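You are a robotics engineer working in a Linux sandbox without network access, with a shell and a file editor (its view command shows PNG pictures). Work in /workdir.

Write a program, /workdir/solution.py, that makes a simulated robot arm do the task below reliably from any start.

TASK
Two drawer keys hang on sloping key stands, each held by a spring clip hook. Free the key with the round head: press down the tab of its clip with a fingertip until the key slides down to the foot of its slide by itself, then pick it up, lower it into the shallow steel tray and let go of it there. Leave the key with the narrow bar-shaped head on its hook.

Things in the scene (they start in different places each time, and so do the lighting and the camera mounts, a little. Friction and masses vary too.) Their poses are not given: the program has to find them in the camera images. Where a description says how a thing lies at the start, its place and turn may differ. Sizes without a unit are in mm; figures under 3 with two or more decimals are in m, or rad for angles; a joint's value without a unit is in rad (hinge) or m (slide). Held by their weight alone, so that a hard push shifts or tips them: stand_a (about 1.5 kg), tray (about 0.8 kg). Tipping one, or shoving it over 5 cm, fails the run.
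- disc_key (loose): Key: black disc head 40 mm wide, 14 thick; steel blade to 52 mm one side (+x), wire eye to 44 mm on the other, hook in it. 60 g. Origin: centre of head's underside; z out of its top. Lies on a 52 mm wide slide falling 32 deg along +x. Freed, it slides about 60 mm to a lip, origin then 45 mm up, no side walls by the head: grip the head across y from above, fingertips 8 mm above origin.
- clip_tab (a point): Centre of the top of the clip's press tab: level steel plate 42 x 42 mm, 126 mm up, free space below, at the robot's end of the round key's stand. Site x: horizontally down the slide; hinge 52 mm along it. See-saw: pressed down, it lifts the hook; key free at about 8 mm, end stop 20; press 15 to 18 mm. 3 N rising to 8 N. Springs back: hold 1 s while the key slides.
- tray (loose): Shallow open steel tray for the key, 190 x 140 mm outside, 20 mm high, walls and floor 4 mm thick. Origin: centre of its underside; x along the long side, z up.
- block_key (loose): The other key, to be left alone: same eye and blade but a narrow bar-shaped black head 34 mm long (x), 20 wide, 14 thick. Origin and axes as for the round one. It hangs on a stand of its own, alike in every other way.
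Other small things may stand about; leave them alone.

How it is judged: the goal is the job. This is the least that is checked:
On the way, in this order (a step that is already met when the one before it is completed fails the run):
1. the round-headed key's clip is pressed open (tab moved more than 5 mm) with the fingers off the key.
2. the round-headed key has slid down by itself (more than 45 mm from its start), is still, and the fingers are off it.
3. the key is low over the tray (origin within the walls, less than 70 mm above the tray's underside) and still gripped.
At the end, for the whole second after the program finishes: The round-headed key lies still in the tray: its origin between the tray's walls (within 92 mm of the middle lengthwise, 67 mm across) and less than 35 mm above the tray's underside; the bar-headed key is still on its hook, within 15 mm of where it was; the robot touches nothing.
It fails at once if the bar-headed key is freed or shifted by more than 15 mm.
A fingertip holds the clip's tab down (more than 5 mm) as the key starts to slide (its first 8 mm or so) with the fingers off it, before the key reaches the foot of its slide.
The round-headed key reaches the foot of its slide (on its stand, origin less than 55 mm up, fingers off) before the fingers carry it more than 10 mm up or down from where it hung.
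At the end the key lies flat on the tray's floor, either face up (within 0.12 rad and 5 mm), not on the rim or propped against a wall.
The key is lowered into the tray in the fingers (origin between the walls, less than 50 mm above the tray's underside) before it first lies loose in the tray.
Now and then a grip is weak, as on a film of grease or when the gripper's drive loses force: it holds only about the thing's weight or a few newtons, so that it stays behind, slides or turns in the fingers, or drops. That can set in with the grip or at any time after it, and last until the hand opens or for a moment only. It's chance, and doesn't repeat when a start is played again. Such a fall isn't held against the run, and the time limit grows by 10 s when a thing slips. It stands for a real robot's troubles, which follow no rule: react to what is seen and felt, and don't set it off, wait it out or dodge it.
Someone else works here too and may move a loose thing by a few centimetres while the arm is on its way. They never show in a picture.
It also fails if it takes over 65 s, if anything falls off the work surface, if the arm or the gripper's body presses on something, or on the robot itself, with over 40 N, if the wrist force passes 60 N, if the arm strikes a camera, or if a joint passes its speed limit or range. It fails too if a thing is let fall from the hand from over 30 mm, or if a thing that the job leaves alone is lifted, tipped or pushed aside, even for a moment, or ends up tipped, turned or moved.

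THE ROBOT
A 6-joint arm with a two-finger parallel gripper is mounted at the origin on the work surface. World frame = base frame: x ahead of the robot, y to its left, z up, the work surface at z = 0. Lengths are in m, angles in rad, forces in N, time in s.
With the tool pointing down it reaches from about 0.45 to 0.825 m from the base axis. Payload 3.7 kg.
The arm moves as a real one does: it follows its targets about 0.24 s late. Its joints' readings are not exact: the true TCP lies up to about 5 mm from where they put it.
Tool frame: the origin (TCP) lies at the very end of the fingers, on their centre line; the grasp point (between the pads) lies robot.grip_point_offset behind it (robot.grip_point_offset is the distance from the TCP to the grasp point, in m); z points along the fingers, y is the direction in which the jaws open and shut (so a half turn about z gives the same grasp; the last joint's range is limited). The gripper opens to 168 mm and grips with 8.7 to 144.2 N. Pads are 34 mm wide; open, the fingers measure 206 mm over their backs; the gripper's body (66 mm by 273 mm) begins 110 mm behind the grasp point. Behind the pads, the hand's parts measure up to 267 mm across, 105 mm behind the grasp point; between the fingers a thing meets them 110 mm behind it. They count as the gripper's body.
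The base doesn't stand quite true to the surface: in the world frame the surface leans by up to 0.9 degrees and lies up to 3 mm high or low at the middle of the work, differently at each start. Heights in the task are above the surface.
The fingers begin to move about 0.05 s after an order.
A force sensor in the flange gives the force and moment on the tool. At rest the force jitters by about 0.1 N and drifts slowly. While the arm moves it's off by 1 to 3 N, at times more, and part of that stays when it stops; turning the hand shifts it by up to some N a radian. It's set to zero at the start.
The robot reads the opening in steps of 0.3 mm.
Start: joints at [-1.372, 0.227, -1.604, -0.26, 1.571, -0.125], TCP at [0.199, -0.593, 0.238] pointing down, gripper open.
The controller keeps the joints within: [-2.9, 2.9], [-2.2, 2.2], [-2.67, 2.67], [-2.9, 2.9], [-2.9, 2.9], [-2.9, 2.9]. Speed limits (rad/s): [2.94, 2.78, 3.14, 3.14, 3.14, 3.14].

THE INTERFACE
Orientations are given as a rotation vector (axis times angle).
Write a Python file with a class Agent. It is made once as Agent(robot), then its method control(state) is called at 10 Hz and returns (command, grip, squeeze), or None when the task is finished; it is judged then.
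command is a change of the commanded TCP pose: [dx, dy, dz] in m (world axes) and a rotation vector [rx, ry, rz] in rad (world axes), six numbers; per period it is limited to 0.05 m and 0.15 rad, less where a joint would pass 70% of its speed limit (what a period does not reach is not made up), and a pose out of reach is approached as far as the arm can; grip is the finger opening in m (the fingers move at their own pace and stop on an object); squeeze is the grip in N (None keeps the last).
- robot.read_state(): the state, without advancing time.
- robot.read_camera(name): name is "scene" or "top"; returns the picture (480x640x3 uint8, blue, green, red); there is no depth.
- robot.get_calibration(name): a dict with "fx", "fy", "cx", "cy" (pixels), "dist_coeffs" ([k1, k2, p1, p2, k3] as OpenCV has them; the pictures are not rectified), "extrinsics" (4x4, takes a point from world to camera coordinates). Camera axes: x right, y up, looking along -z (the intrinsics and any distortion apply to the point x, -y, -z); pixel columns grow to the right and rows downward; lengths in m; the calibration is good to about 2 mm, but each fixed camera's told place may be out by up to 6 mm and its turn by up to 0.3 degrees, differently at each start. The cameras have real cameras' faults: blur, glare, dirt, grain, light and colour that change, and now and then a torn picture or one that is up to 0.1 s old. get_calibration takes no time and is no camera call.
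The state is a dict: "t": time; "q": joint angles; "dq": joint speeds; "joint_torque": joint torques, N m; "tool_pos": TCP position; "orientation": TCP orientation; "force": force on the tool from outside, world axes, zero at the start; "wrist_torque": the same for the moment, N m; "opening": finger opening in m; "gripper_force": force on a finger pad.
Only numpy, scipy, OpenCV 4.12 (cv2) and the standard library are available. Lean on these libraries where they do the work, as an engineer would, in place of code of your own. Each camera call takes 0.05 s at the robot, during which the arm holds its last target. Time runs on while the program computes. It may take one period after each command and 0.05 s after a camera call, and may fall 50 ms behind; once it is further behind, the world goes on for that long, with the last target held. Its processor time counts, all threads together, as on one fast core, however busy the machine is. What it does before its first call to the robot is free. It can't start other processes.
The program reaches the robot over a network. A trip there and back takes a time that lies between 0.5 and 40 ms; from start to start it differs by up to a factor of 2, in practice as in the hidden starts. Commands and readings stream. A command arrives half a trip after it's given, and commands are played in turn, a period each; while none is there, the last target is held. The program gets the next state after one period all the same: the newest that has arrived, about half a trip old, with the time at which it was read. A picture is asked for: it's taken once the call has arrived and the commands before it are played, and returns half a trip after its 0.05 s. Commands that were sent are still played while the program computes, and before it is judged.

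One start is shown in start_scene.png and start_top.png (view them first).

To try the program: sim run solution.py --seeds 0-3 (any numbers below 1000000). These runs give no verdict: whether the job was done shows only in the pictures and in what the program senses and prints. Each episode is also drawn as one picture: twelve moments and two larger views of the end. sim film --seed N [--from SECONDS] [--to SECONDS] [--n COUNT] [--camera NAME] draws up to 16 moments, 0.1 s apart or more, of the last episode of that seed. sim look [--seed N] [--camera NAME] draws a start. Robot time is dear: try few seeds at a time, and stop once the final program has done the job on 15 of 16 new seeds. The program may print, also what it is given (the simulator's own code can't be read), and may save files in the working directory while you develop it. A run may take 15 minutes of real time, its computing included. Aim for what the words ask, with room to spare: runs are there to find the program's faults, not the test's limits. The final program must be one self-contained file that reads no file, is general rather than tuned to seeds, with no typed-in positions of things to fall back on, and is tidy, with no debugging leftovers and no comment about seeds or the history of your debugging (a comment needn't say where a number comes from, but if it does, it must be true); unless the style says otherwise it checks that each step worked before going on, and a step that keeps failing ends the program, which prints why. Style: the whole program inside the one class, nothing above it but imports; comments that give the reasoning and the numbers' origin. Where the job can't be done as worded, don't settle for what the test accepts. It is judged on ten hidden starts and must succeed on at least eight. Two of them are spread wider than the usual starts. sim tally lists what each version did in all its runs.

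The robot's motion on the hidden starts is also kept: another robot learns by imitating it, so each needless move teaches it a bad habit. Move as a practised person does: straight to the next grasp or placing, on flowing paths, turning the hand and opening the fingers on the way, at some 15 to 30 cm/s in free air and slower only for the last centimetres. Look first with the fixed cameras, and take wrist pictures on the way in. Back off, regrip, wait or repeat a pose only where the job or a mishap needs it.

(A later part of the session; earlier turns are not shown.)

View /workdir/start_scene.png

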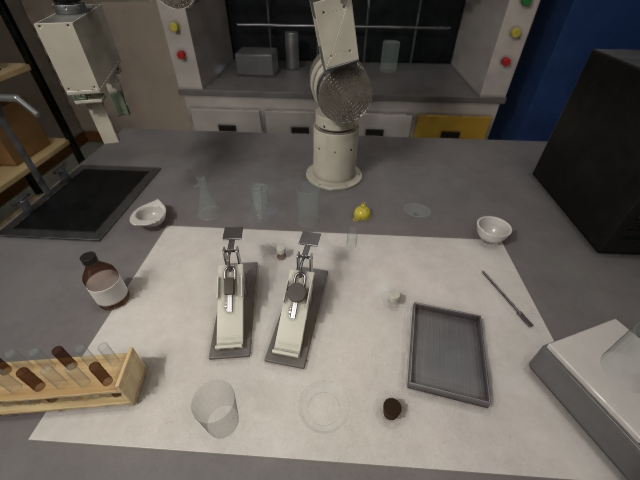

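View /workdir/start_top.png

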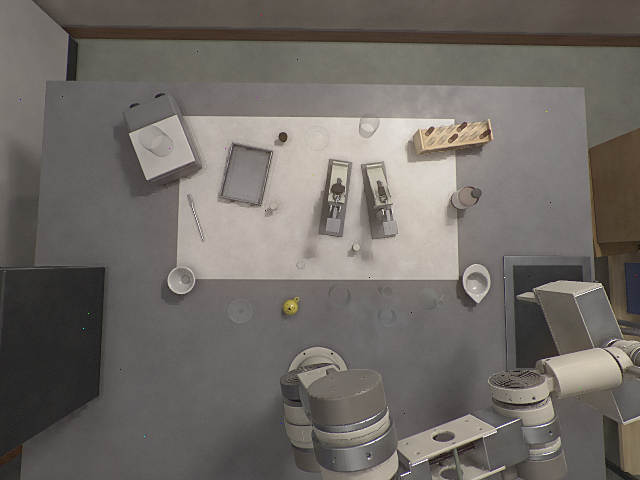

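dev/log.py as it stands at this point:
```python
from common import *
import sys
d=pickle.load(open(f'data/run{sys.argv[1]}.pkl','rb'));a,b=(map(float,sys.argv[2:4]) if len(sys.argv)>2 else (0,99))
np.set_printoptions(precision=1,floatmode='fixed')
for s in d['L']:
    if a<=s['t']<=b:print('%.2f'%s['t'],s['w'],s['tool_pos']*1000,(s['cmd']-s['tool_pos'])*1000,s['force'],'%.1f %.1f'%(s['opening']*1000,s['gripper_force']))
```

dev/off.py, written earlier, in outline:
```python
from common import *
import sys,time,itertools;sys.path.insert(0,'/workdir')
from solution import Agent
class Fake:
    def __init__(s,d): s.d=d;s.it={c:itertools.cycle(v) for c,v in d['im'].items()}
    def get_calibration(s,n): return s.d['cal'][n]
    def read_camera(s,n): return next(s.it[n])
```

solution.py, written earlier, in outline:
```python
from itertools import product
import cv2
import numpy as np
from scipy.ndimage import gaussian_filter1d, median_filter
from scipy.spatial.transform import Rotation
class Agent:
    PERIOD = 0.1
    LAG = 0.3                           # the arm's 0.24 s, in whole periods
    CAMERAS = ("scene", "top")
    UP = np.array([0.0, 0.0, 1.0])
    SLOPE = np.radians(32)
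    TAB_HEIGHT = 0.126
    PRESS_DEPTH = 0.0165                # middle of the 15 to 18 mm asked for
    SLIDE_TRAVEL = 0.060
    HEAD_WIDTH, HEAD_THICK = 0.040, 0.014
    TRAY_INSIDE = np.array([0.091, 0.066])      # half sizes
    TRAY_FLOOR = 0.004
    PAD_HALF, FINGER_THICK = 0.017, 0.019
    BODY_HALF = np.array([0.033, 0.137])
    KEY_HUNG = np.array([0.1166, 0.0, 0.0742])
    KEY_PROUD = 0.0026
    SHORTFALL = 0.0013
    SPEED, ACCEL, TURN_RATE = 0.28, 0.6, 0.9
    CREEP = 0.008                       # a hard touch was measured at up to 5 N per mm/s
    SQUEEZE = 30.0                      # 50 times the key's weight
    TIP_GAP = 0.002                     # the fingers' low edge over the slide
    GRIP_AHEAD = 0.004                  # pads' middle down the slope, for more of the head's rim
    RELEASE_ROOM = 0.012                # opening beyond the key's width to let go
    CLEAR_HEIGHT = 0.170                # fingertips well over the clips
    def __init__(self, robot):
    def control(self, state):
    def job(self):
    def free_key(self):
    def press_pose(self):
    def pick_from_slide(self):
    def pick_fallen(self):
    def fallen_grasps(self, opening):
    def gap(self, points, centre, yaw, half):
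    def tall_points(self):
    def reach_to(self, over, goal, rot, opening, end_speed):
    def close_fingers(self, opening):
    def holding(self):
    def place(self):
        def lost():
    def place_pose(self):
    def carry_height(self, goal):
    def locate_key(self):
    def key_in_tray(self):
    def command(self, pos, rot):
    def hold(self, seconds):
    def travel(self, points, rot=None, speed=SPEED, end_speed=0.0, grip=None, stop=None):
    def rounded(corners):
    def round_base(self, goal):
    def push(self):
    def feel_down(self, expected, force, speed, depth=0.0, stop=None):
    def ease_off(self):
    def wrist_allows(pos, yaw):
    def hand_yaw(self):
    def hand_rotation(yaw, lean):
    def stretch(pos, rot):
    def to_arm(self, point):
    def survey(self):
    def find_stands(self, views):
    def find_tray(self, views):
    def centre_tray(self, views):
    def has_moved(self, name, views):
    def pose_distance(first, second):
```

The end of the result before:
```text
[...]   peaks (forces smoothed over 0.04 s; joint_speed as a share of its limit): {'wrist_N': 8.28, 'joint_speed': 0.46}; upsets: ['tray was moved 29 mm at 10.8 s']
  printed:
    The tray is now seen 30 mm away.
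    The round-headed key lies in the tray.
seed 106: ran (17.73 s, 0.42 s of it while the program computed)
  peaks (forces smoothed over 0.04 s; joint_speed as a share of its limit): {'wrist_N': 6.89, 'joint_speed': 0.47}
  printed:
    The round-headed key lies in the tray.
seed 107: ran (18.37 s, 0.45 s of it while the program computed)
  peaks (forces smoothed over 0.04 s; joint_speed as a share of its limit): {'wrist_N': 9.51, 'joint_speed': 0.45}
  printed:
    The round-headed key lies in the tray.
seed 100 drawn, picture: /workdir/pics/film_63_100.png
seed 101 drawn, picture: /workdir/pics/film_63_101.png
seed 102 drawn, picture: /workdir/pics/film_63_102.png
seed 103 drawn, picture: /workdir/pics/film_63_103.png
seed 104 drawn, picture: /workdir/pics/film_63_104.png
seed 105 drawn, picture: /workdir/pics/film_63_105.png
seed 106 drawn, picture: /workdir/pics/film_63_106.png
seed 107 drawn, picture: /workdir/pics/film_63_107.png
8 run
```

```bash
cd /workdir; sim run solution.py --seeds 108-115 | grep -v 'printed:\|drawn'; python3 - <<'E'
import cv2,glob,numpy as np
T=[]
for n in range(100,116):
    im=cv2.imread(glob.glob(f'pics/film_*_{n}.png')[0])[835:1085,680:1140].copy();cv2.putText(im,str(n),(5,240),0,.7,(0,255,255),2);T.append(im)
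cv2.imwrite('pics/final.png',np.vstack([np.hstack(T[i:i+4]) for i in range(0,16,4)]))
E
sim tally | tail -4
```

View /workdir/pics/final.png

```text
seed 108: ran (18.13 s, 0.43 s of it while the program computed)
  peaks (forces smoothed over 0.04 s; joint_speed as a share of its limit): {'wrist_N': 12.06, 'joint_speed': 0.46}; upsets: ['tray was moved 27 mm at 11.7 s']
    The tray is now seen 6 mm away.
    The tray is now seen 27 mm away.
    The round-headed key lies in the tray.
seed 109: ran (17.0 s, 0.49 s of it while the program computed)
  peaks (forces smoothed over 0.04 s; joint_speed as a share of its limit): {'wrist_N': 9.23, 'joint_speed': 0.47}
    The round-headed key lies in the tray.
seed 110: ran (17.87 s, 0.54 s of it while the program computed)
  peaks (forces smoothed over 0.04 s; joint_speed as a share of its limit): {'wrist_N': 9.98, 'joint_speed': 0.48}
    The round-headed key lies in the tray.
seed 111: ran (16.89 s, 0.47 s of it while the program computed)
  peaks (forces smoothed over 0.04 s; joint_speed as a share of its limit): {'wrist_N': 9.23, 'joint_speed': 0.46}
    The round-headed key lies in the tray.
seed 112: ran (16.64 s, 0.39 s of it while the program computed)
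  peaks (forces smoothed over 0.04 s; joint_speed as a share of its limit): {'wrist_N': 9.78, 'joint_speed': 0.47}
    The round-headed key lies in the tray.
seed 113: ran (16.33 s, 0.38 s of it while the program computed)
  peaks (forces smoothed over 0.04 s; joint_speed as a share of its limit): {'wrist_N': 10.6, 'joint_speed': 0.48}
    The round-headed key lies in the tray.
seed 114: ran (16.62 s, 0.35 s of it while the program computed)
  peaks (forces smoothed over 0.04 s; joint_speed as a share of its limit): {'wrist_N': 13.14, 'joint_speed': 0.45}
    The round-headed key lies in the tray.
seed 115: ran (22.11 s, 0.43 s of it while the program computed)
  peaks (forces smoothed over 0.04 s; joint_speed as a share of its limit): {'wrist_N': 11.99, 'joint_speed': 0.48}
    The key slipped from the fingers.
    The key slipped from the fingers.
    The round-headed key lies in the tray.
8 run
version 13, dev/logged.py: 1 runs, on seeds 22; peak wrist force 32 N, highest fall 112 mm, largest shift of a thing to be left alone 0 mm
version 14, dev/logged.py: 1 runs, on seeds 8; peak wrist force 11 N, highest fall 4 mm, largest shift of a thing to be left alone 124 mm
version 15, dev/logged.py: 2 runs, on seeds 22-23; peak wrist force 16 N, highest fall 112 mm, largest shift of a thing to be left alone 0 mm
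version 16, solution.py as it stands: 16 runs, on seeds 100-115; peak wrist force 16 N, highest fall 5 mm, largest shift of a thing to be left alone 0 mm
```

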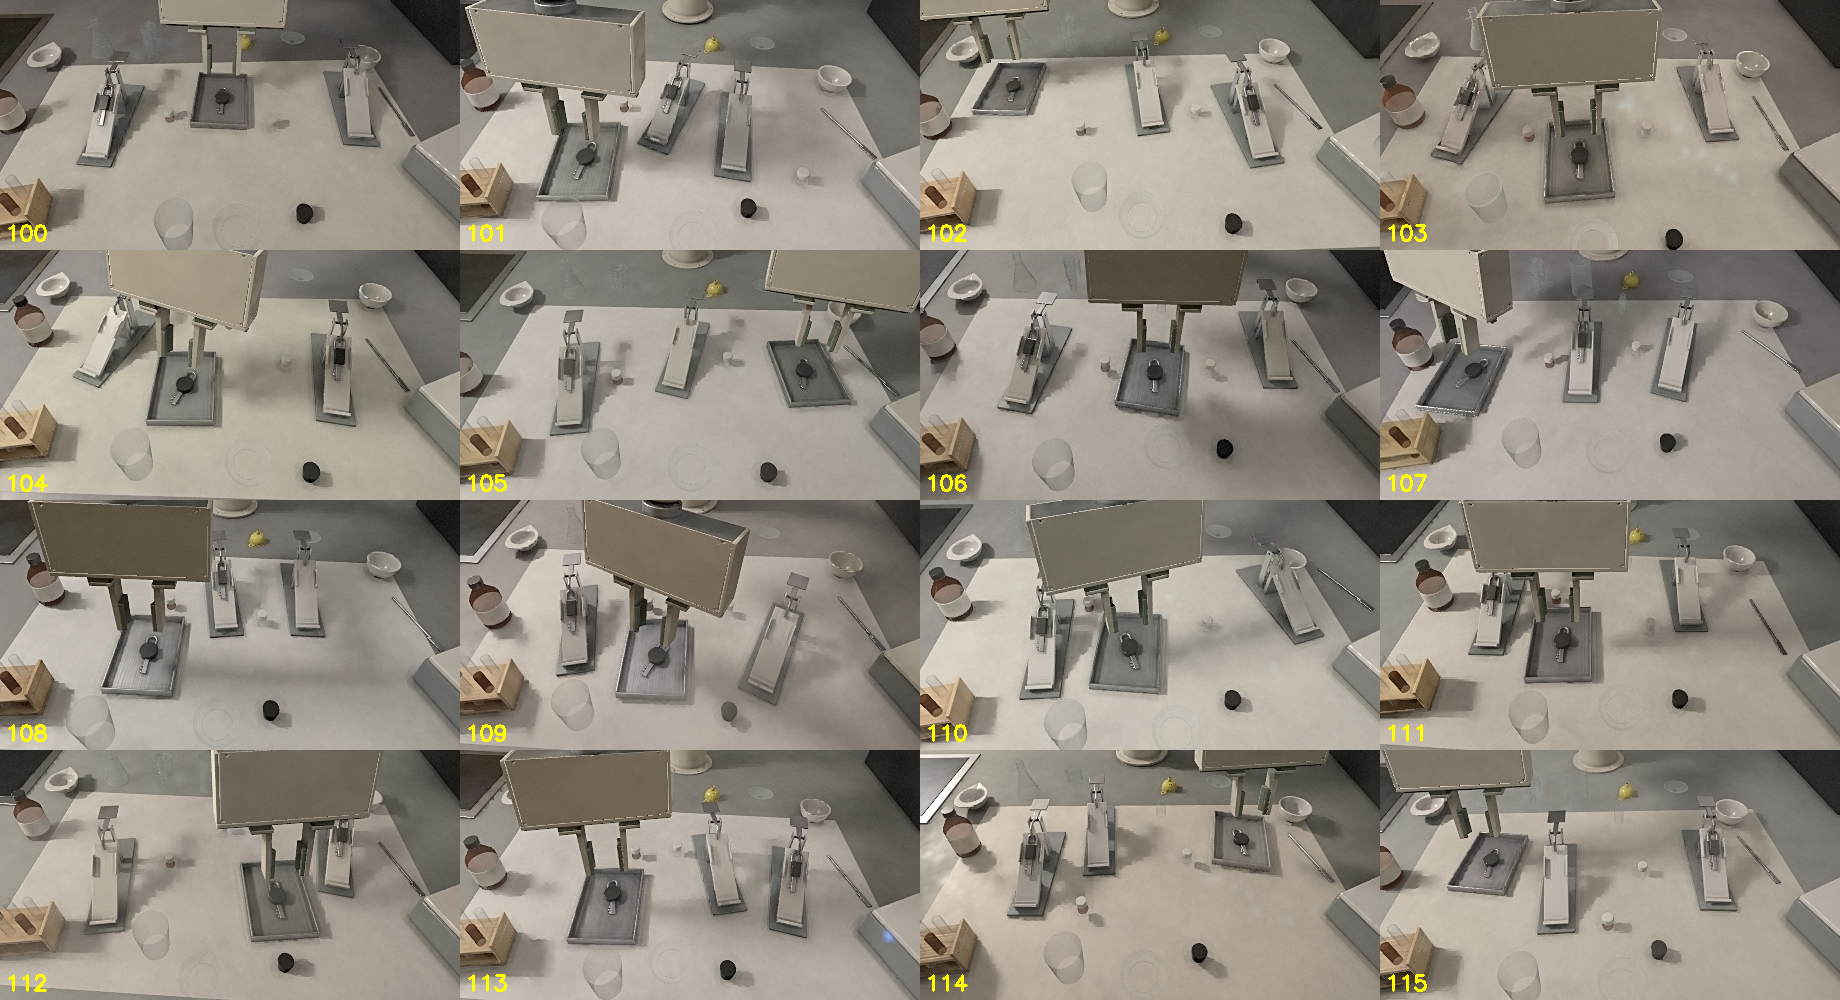

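```bash
cd /workdir; sim tally; sim film --seed 8 --from 6.5 --to 13.5 --n 12; sim film --seed 115 --from 8.5 --to 16 --n 12; python3 dev/log.py 8 6.8 10.8 | cut -c1-125
```

View /workdir/pics/film_53_8.png

```text
versions 1-4: 16 runs
version 5, dev/logged.py: 4 runs, on seeds 9-12; peak wrist force 28 N, highest fall 5 mm, largest shift of a thing to be left alone 0 mm
version 6, dev/logged.py: 4 runs, on seeds 4-7; peak wrist force 18 N, highest fall 5 mm, largest shift of a thing to be left alone 0 mm
version 7, dev/logged.py: 3 runs, on seeds 1,11-12; peak wrist force 26 N, highest fall 5 mm, largest shift of a thing to be left alone 0 mm
version 8, dev/logged.py: 8 runs, on seeds 14-21; peak wrist force 22 N, highest fall 5 mm, largest shift of a thing to be left alone 0 mm
version 9, dev/logged.py: 6 runs, on seeds 22-27; peak wrist force 64 N, highest fall 139 mm, largest shift of a thing to be left alone 43 mm
version 10, dev/logged.py: 4 runs, on seeds 22-25; peak wrist force 62 N, highest fall 126 mm, largest shift of a thing to be left alone 42 mm
version 11, dev/logged.py: 2 runs, on seeds 22-23; peak wrist force 10 N, highest fall 64 mm, largest shift of a thing to be left alone 0 mm
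version 12, dev/logged.py: 4 runs, on seeds 28-31; peak wrist force 20 N, highest fall 132 mm, largest shift of a thing to be left alone 0 mm
version 13, dev/logged.py: 1 runs, on seeds 22; peak wrist force 32 N, highest fall 112 mm, largest shift of a thing to be left alone 0 mm
version 14, dev/logged.py: 1 runs, on seeds 8; peak wrist force 11 N, highest fall 4 mm, largest shift of a thing to be left alone 124 mm
version 15, dev/logged.py: 2 runs, on seeds 22-23; peak wrist force 16 N, highest fall 112 mm, largest shift of a thing to be left alone 0 mm
version 16, solution.py as it stands: 16 runs, on seeds 100-115; peak wrist force 16 N, highest fall 5 mm, largest shift of a thing to be left alone 0 mm
picture: /workdir/pics/part_2_8.png
picture: /workdir/pics/part_3_115.png
6.82 pick_from_slide/reach_to/travel [ 554.2 -134.8  171.7] [77.8 -3.8 -1.7] [3.3 0.5 0.7] 45.6 0.0
6.92 pick_from_slide/reach_to/travel [ 577.9 -136.3  172.4] [72.5 -3.6 -2.4] [3.9 0.5 0.5] 60.2 0.0
7.02 pick_from_slide/reach_to/travel [ 601.0 -137.8  172.1] [66.6 -3.3 -3.2] [ 5.1  0.7 -0.6] 63.5 0.0
7.12 pick_from_slide/reach_to/travel [ 622.5 -139.1  171.9] [61.2 -3.0 -7.8] [ 4.9  1.2 -0.2] 63.8 0.0
7.22 pick_from_slide/reach_to/travel [ 642.3 -140.5  171.8] [ 55.0  -2.6 -18.5] [ 3.8  0.5 -0.2] 64.1 0.0
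7.32 pick_from_slide/reach_to/travel [ 660.8 -141.8  170.8] [ 44.2  -1.8 -33.9] [ 6.1 -0.2 -0.7] 64.1 0.0
7.42 pick_from_slide/reach_to/travel [ 677.7 -143.0  166.7] [ 28.7  -0.7 -52.2] [4.9 0.7 0.1] 64.1 0.0
7.52 pick_from_slide/reach_to/travel [ 691.3 -143.8  156.9] [ 13.0   0.3 -61.7] [6.2 0.4 1.8] 64.1 0.0
7.62 pick_from_slide/reach_to/travel [ 699.8 -144.1  140.7] [  3.0   0.7 -59.4] [ 5.9 -0.1  0.5] 64.1 0.0
7.72 pick_from_slide/reach_to/travel [ 702.6 -143.8  120.5] [ -0.7   0.5 -47.7] [ 5.4  1.2 -1.3] 64.1 0.0
7.82 pick_from_slide/travel [ 702.9 -143.7  103.1] [ -2.7   0.6 -35.6] [ 6.1  0.5 -0.8] 64.1 0.0
7.92 pick_from_slide/travel [ 702.9 -143.9   91.0] [ -4.4   1.0 -28.9] [ 5.1 -0.1 -1.5] 64.1 0.0
8.02 pick_from_slide/travel [ 702.4 -144.0   82.0] [ -5.6   1.2 -25.2] [ 5.0  0.5 -0.4] 64.1 0.0
8.12 pick_from_slide/travel [ 701.3 -143.8   74.5] [ -6.2   1.2 -22.9] [ 4.5  0.5 -0.8] 64.1 0.0
8.22 pick_from_slide/travel [ 699.8 -143.5   67.7] [ -5.4   0.9 -18.6] [ 4.5 -0.3 -0.6] 64.1 0.0
8.32 pick_from_slide/hold [ 698.1 -143.0   61.4] [ -3.7   0.4 -12.4] [ 5.1  0.5 -0.4] 64.1 0.0
8.42 pick_from_slide/hold [ 696.4 -142.6   56.1] [-2.1  0.0 -7.1] [ 5.3  0.6 -1.3] 64.1 0.0
8.52 pick_from_slide/close_fingers/hold [ 695.3 -142.5   52.7] [-0.9 -0.1 -3.7] [ 4.7  0.5 -1.1] 64.1 0.0
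8.62 pick_from_slide/close_fingers/hold [ 694.9 -142.8   51.3] [-0.6  0.2 -2.3] [ 5.2 -0.2 -0.4] 62.3 0.0
8.72 pick_from_slide/close_fingers/hold [ 694.8 -143.0   50.7] [-0.5  0.4 -1.7] [ 5.5  0.2 -0.4] 49.6 0.0
8.82 pick_from_slide/close_fingers/hold [ 694.7 -143.1   50.4] [-0.4  0.5 -1.4] [4.5 1.2 2.6] 38.6 30.0
8.92 place/travel [ 694.8 -143.1   50.4] [-0.4  0.5  1.6] [3.6 1.5 5.2] 38.6 30.0
9.02 place/travel [ 694.8 -143.1   50.4] [-0.5  0.5 10.2] [3.4 1.2 6.5] 38.6 30.0
9.12 place/travel [ 694.8 -143.1   50.4] [-0.4  0.5 24.7] [6.9 0.1 4.6] 38.6 30.0
9.22 place/travel [ 693.3 -142.7   51.6] [ 1.0  0.2 43.7] [ 4.6  0.1 -3.2] 38.6 30.0
9.32 place/travel [ 692.8 -142.6   58.4] [ 1.8  4.4 60.2] [ 5.2  0.2 -3.0] 38.6 30.0
9.42 place/travel [ 693.7 -142.9   72.1] [ 1.7 15.2 63.3] [ 4.8  0.4 -3.8] 38.6 30.0
9.52 place/travel [ 694.4 -143.0   90.0] [ 2.0 30.8 55.5] [ 4.1  0.5 -2.5] 38.6 30.0
9.62 place/travel [ 695.7 -140.4  108.7] [ 1.7 43.6 40.9] [ 5.8 -1.5 -1.1] 38.6 30.0
9.72 place/travel [ 697.2 -132.3  125.2] [ 1.2 50.4 25.3] [ 5.1 -1.1 -0.2] 38.6 30.0
9.82 place/travel [ 699.0 -120.1  138.2] [ 0.3 53.2 12.2] [ 5.6 -0.5 -0.3] 38.6 30.0
9.92 place/travel [ 701.2 -106.0  147.1] [-0.8 53.4  3.4] [ 5.4  0.6 -0.2] 38.6 30.0
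10.02 place/travel [703.1 -91.5 151.4] [-1.8 52.5 -0.9] [ 5.1 -0.2  0.4] 38.6 30.0
10.12 place/travel [704.5 -76.8 152.7] [-2.3 51.5 -2.3] [ 4.6  0.7 -0.3] 38.6 30.0
10.22 place/travel [705.7 -62.5 153.1] [-2.7 51.0 -2.6] [ 4.6 -0.0 -0.7] 38.6 30.0
10.32 place/travel [707.0 -48.5 153.1] [-2.9 51.4 -3.2] [ 5.4  0.4 -0.5] 38.6 30.0
10.42 place/travel [708.2 -34.7 153.0] [-3.1 52.7 -6.4] [ 4.5  1.4 -0.8] 38.6 30.0
10.52 place/travel [709.7 -20.6 153.9] [ -3.6  53.9 -15.6] [ 3.7 -0.1  0.6] 38.6 30.0
10.62 place/travel [711.3  -6.0 153.8] [ -4.4  51.1 -30.7] [4.0 0.4 1.6] 38.6 30.0
10.72 place/travel [713.0   8.8 151.5] [ -5.8  42.1 -50.0] [ 3.4 -0.4  1.6] 38.6 30.0
```

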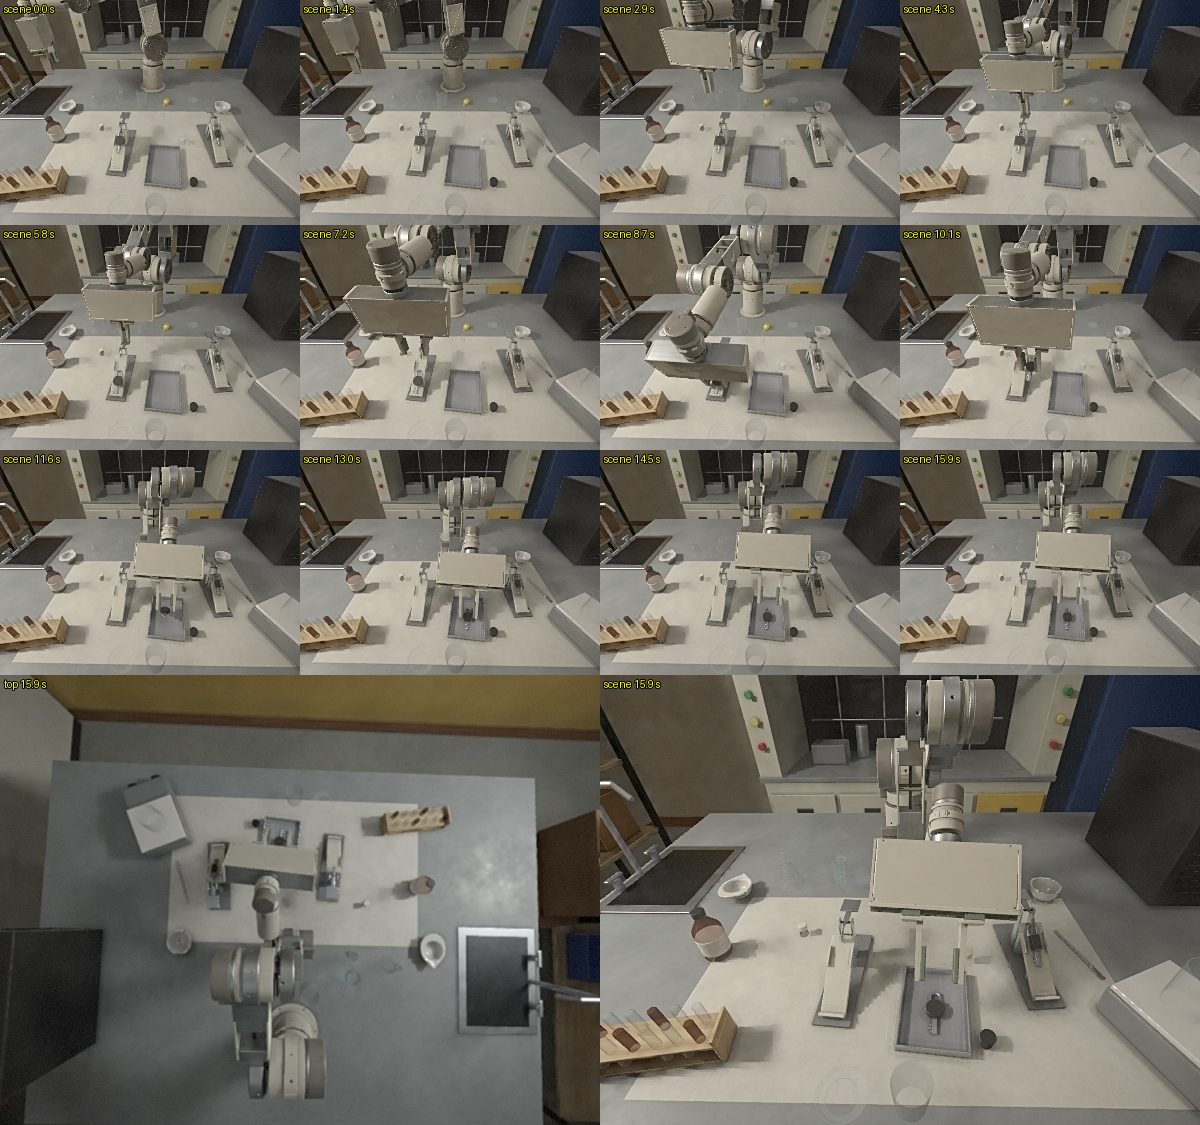

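```bash
cd /workdir; python3 - <<'E'
import pickle,cv2,numpy as np,sys
d=pickle.load(open('data/run8.pkl','rb'))
a=cv2.imread('pics/film_53_8.png')[790:1010,140:440];b=cv2.resize(d['P'][3]['im'],(600,450))[115:335,140:440]
top=np.hstack([cv2.resize(x,None,fx=3,fy=3,interpolation=cv2.INTER_CUBIC) for x in(b,a)])
p=cv2.imread('pics/part_3_115.png');p=cv2.resize(p,(1800,int(p.shape[0]*1800/p.shape[1])))
cv2.imwrite('pics/o.png',np.vstack([top,p]))
for n in (8,6,4,1):
    q=np.array([s['q'] for s in pickle.load(open(f'data/run{n}.pkl','rb'))['L']]);z=.3096+.3346*np.cos(q[:,1])+.3257*np.cos(q[:,1]-q[:,2]);r=.3346*np.sin(q[:,1])+.3257*np.sin(q[:,1]-q[:,2]);print(n,'joint 4 lowest',z.min().round(3),'at r',r[z.argmin()].round(3))
from solution import Agent as A
for r in(.72,.75,.78,.80,.82):
    l=next(l for l in np.arange(.349,-.02,-.02) if A.stretch(np.array([r+.012+.06*np.sin(l),0,.17]),A.hand_rotation(0,l))<.645);k=.5585-l;print(r,round(k,2),round(.012+.3134*np.cos(k)-.2302*np.sin(k),3))
E
```

View /workdir/pics/o.png

```text
8 joint 4 lowest 0.072 at r 0.333
6 joint 4 lowest 0.232 at r 0.367
4 joint 4 lowest 0.259 at r 0.38
1 joint 4 lowest 0.371 at r 0.542
0.72 0.31 0.24
0.75 0.37 0.221
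0.78 0.43 0.201
0.8 0.47 0.187
0.82 0.51 0.173
```

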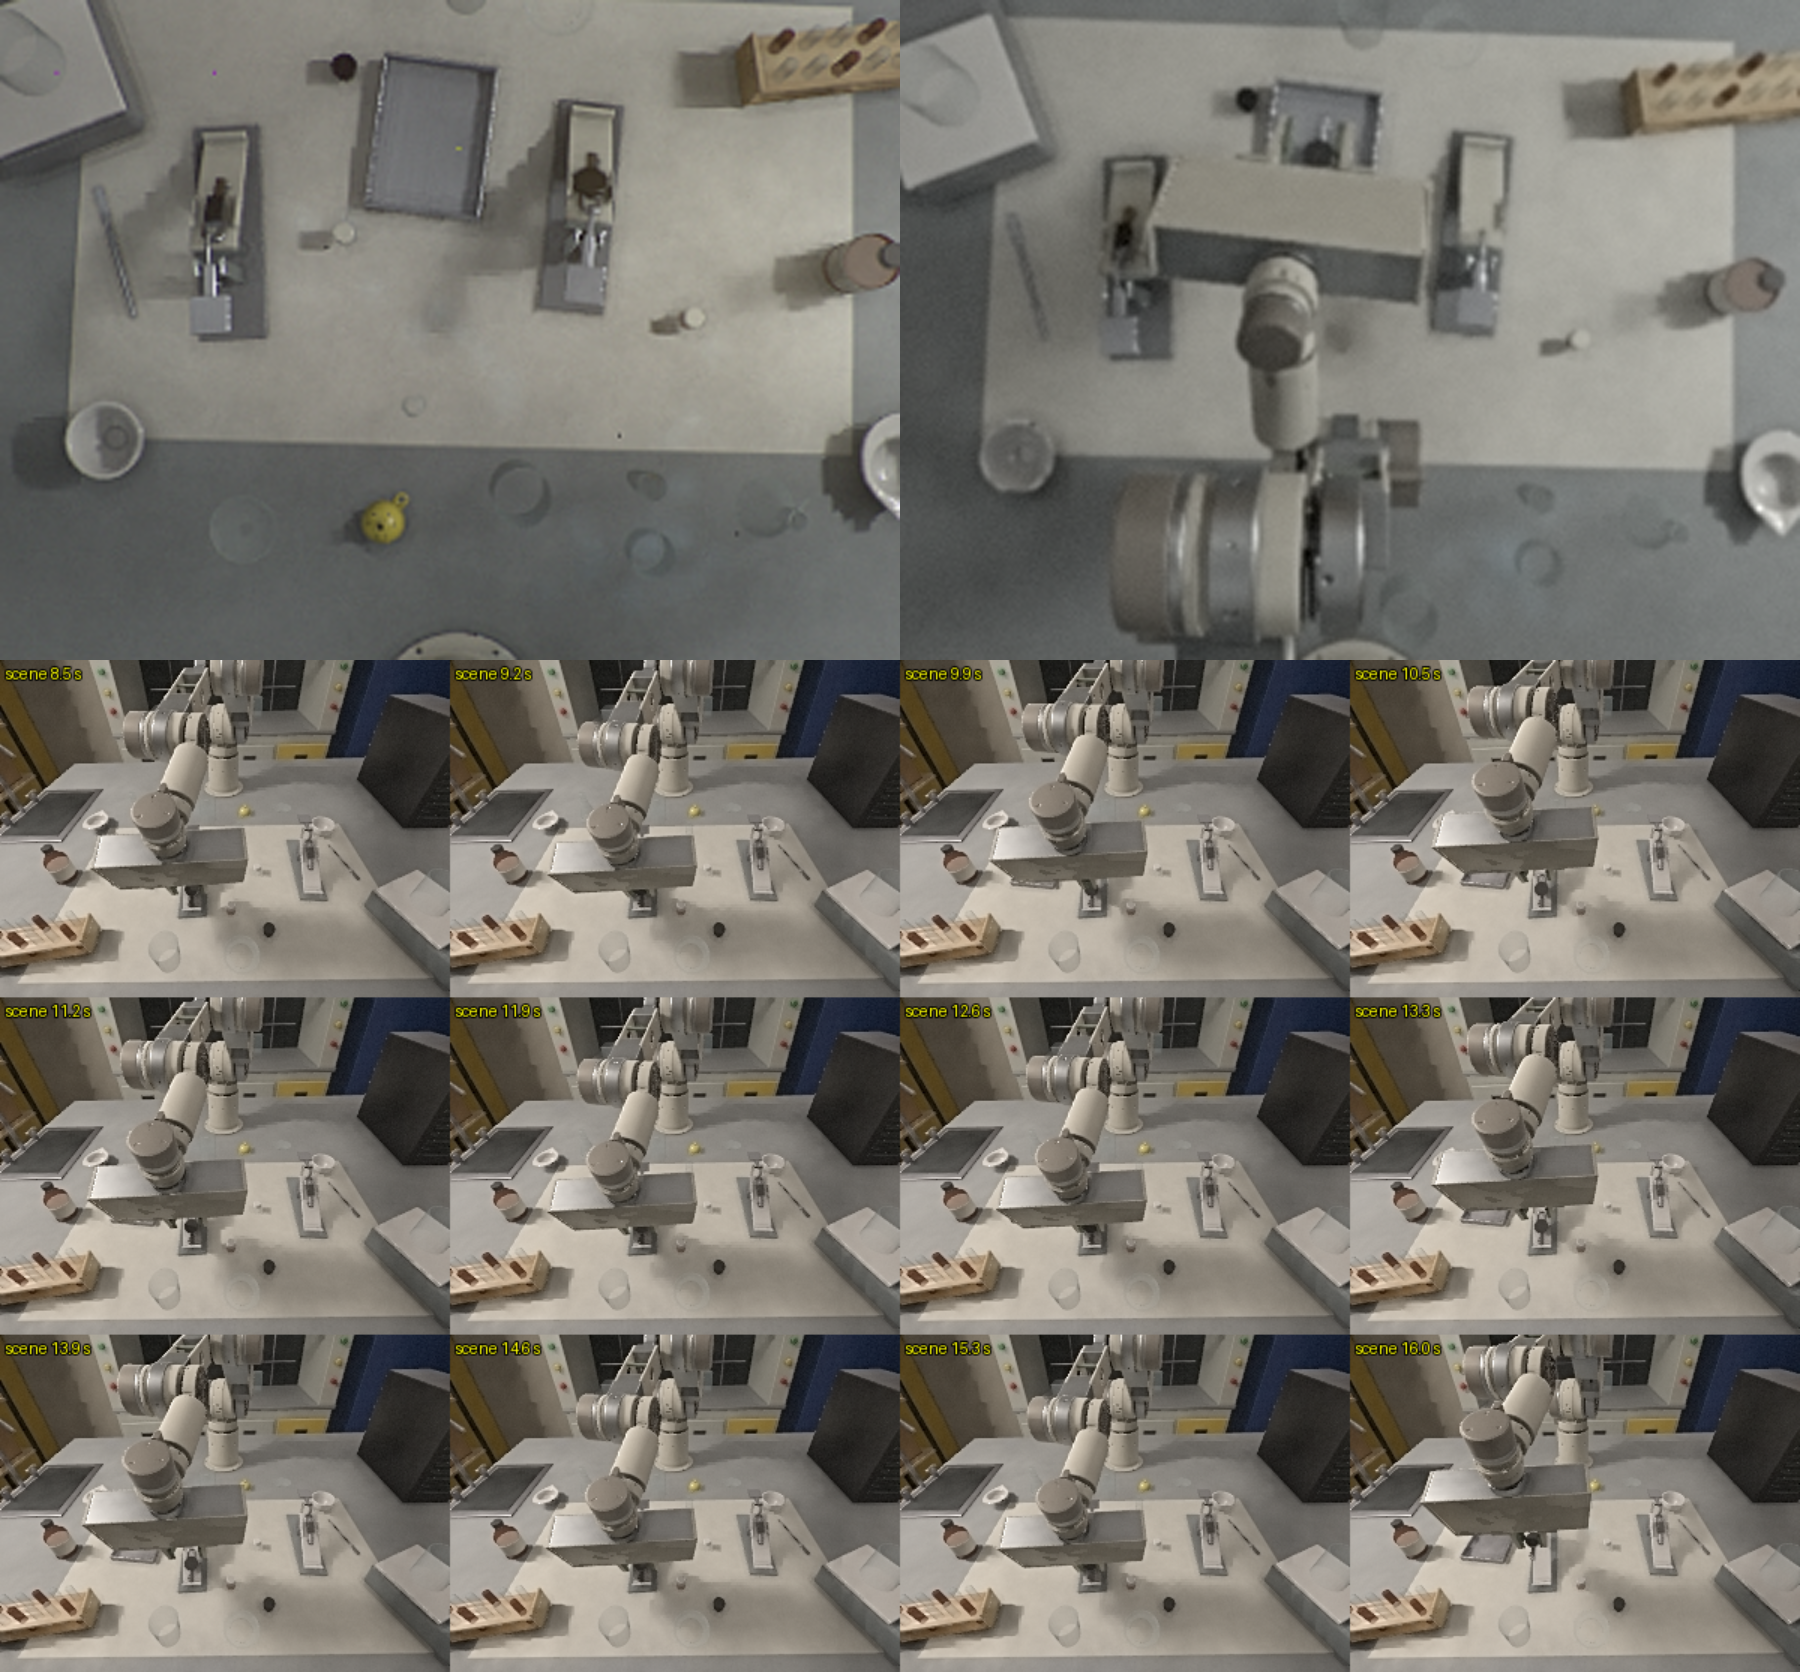

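```bash
cd /workdir; cat > dev/fg.py <<'E'
from off import *
for n in (22,23,28,29,30,31):
    d=pickle.load(open(f'data/run{n}.pkl','rb'));K=[p for p in d['P'] if p['w'][-1]=='locate_key'][:3]
    a=Agent(Fake(dict(cal=d['cal'],im={c:[p['im'] for p in d['P'][:6]+K if p['c']==c] for c in('scene','top')})));a.survey()
    a.est=K[0]['est'];a.est['tray']=d['est']['tray'];a.hand_dz=K[0]['dz'];a.state=K[0]['st'];a.pos=a.state['tool_pos'];a.rot=R.from_rotvec(a.state['orientation']);a.grip=.05
    a.key_bed=a.slide_frame('stand');ok=a.find_key(a.look('scene',count=3),np.linspace(a.frame('key')[1][:2],a.pos[:2],20))
    g=min(a.fallen_grasps(.054));C=np.array([c[0] for c in itertools.islice(a.pick_fallen(),20)]);print(n,ok,a.est['key'],np.array(g),np.isfinite(C).all(),abs(C[:,3:]).max().round(3))
E
python3 dev/fg.py; rm -rf __pycache__; grep -ni 'seed\|pickle\|open(' solution.py; sim tally | tail -1
```

```text
22 True [0.5623 0.0474 0.    ] [0.3365 0.5683 0.007  1.    ] True 0.087
23 True [ 0.6897 -0.0944 -1.4835] [0.2933 1.6499 0.007  1.    ] True 0.087
28 True [ 0.545  -0.1149 -0.5236] [ 0.342  -0.7248  0.007   1.    ] True 0.071
29 True [ 0.6038 -0.1202 -0.4363] [ 0.4839 -0.7593  0.007   1.    ] True 0.087
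30 True [0.5327 0.1226 0.    ] [ 0.0615 -0.157   0.007   0.    ] True 0.068
31 True [0.66   0.1385 0.1745] [ 0.0498 -0.0166  0.007   1.    ] True 0.028
version 16, solution.py as it stands: 16 runs, on seeds 100-115; peak wrist force 16 N, highest fall 5 mm, largest shift of a thing to be left alone 0 mm
```

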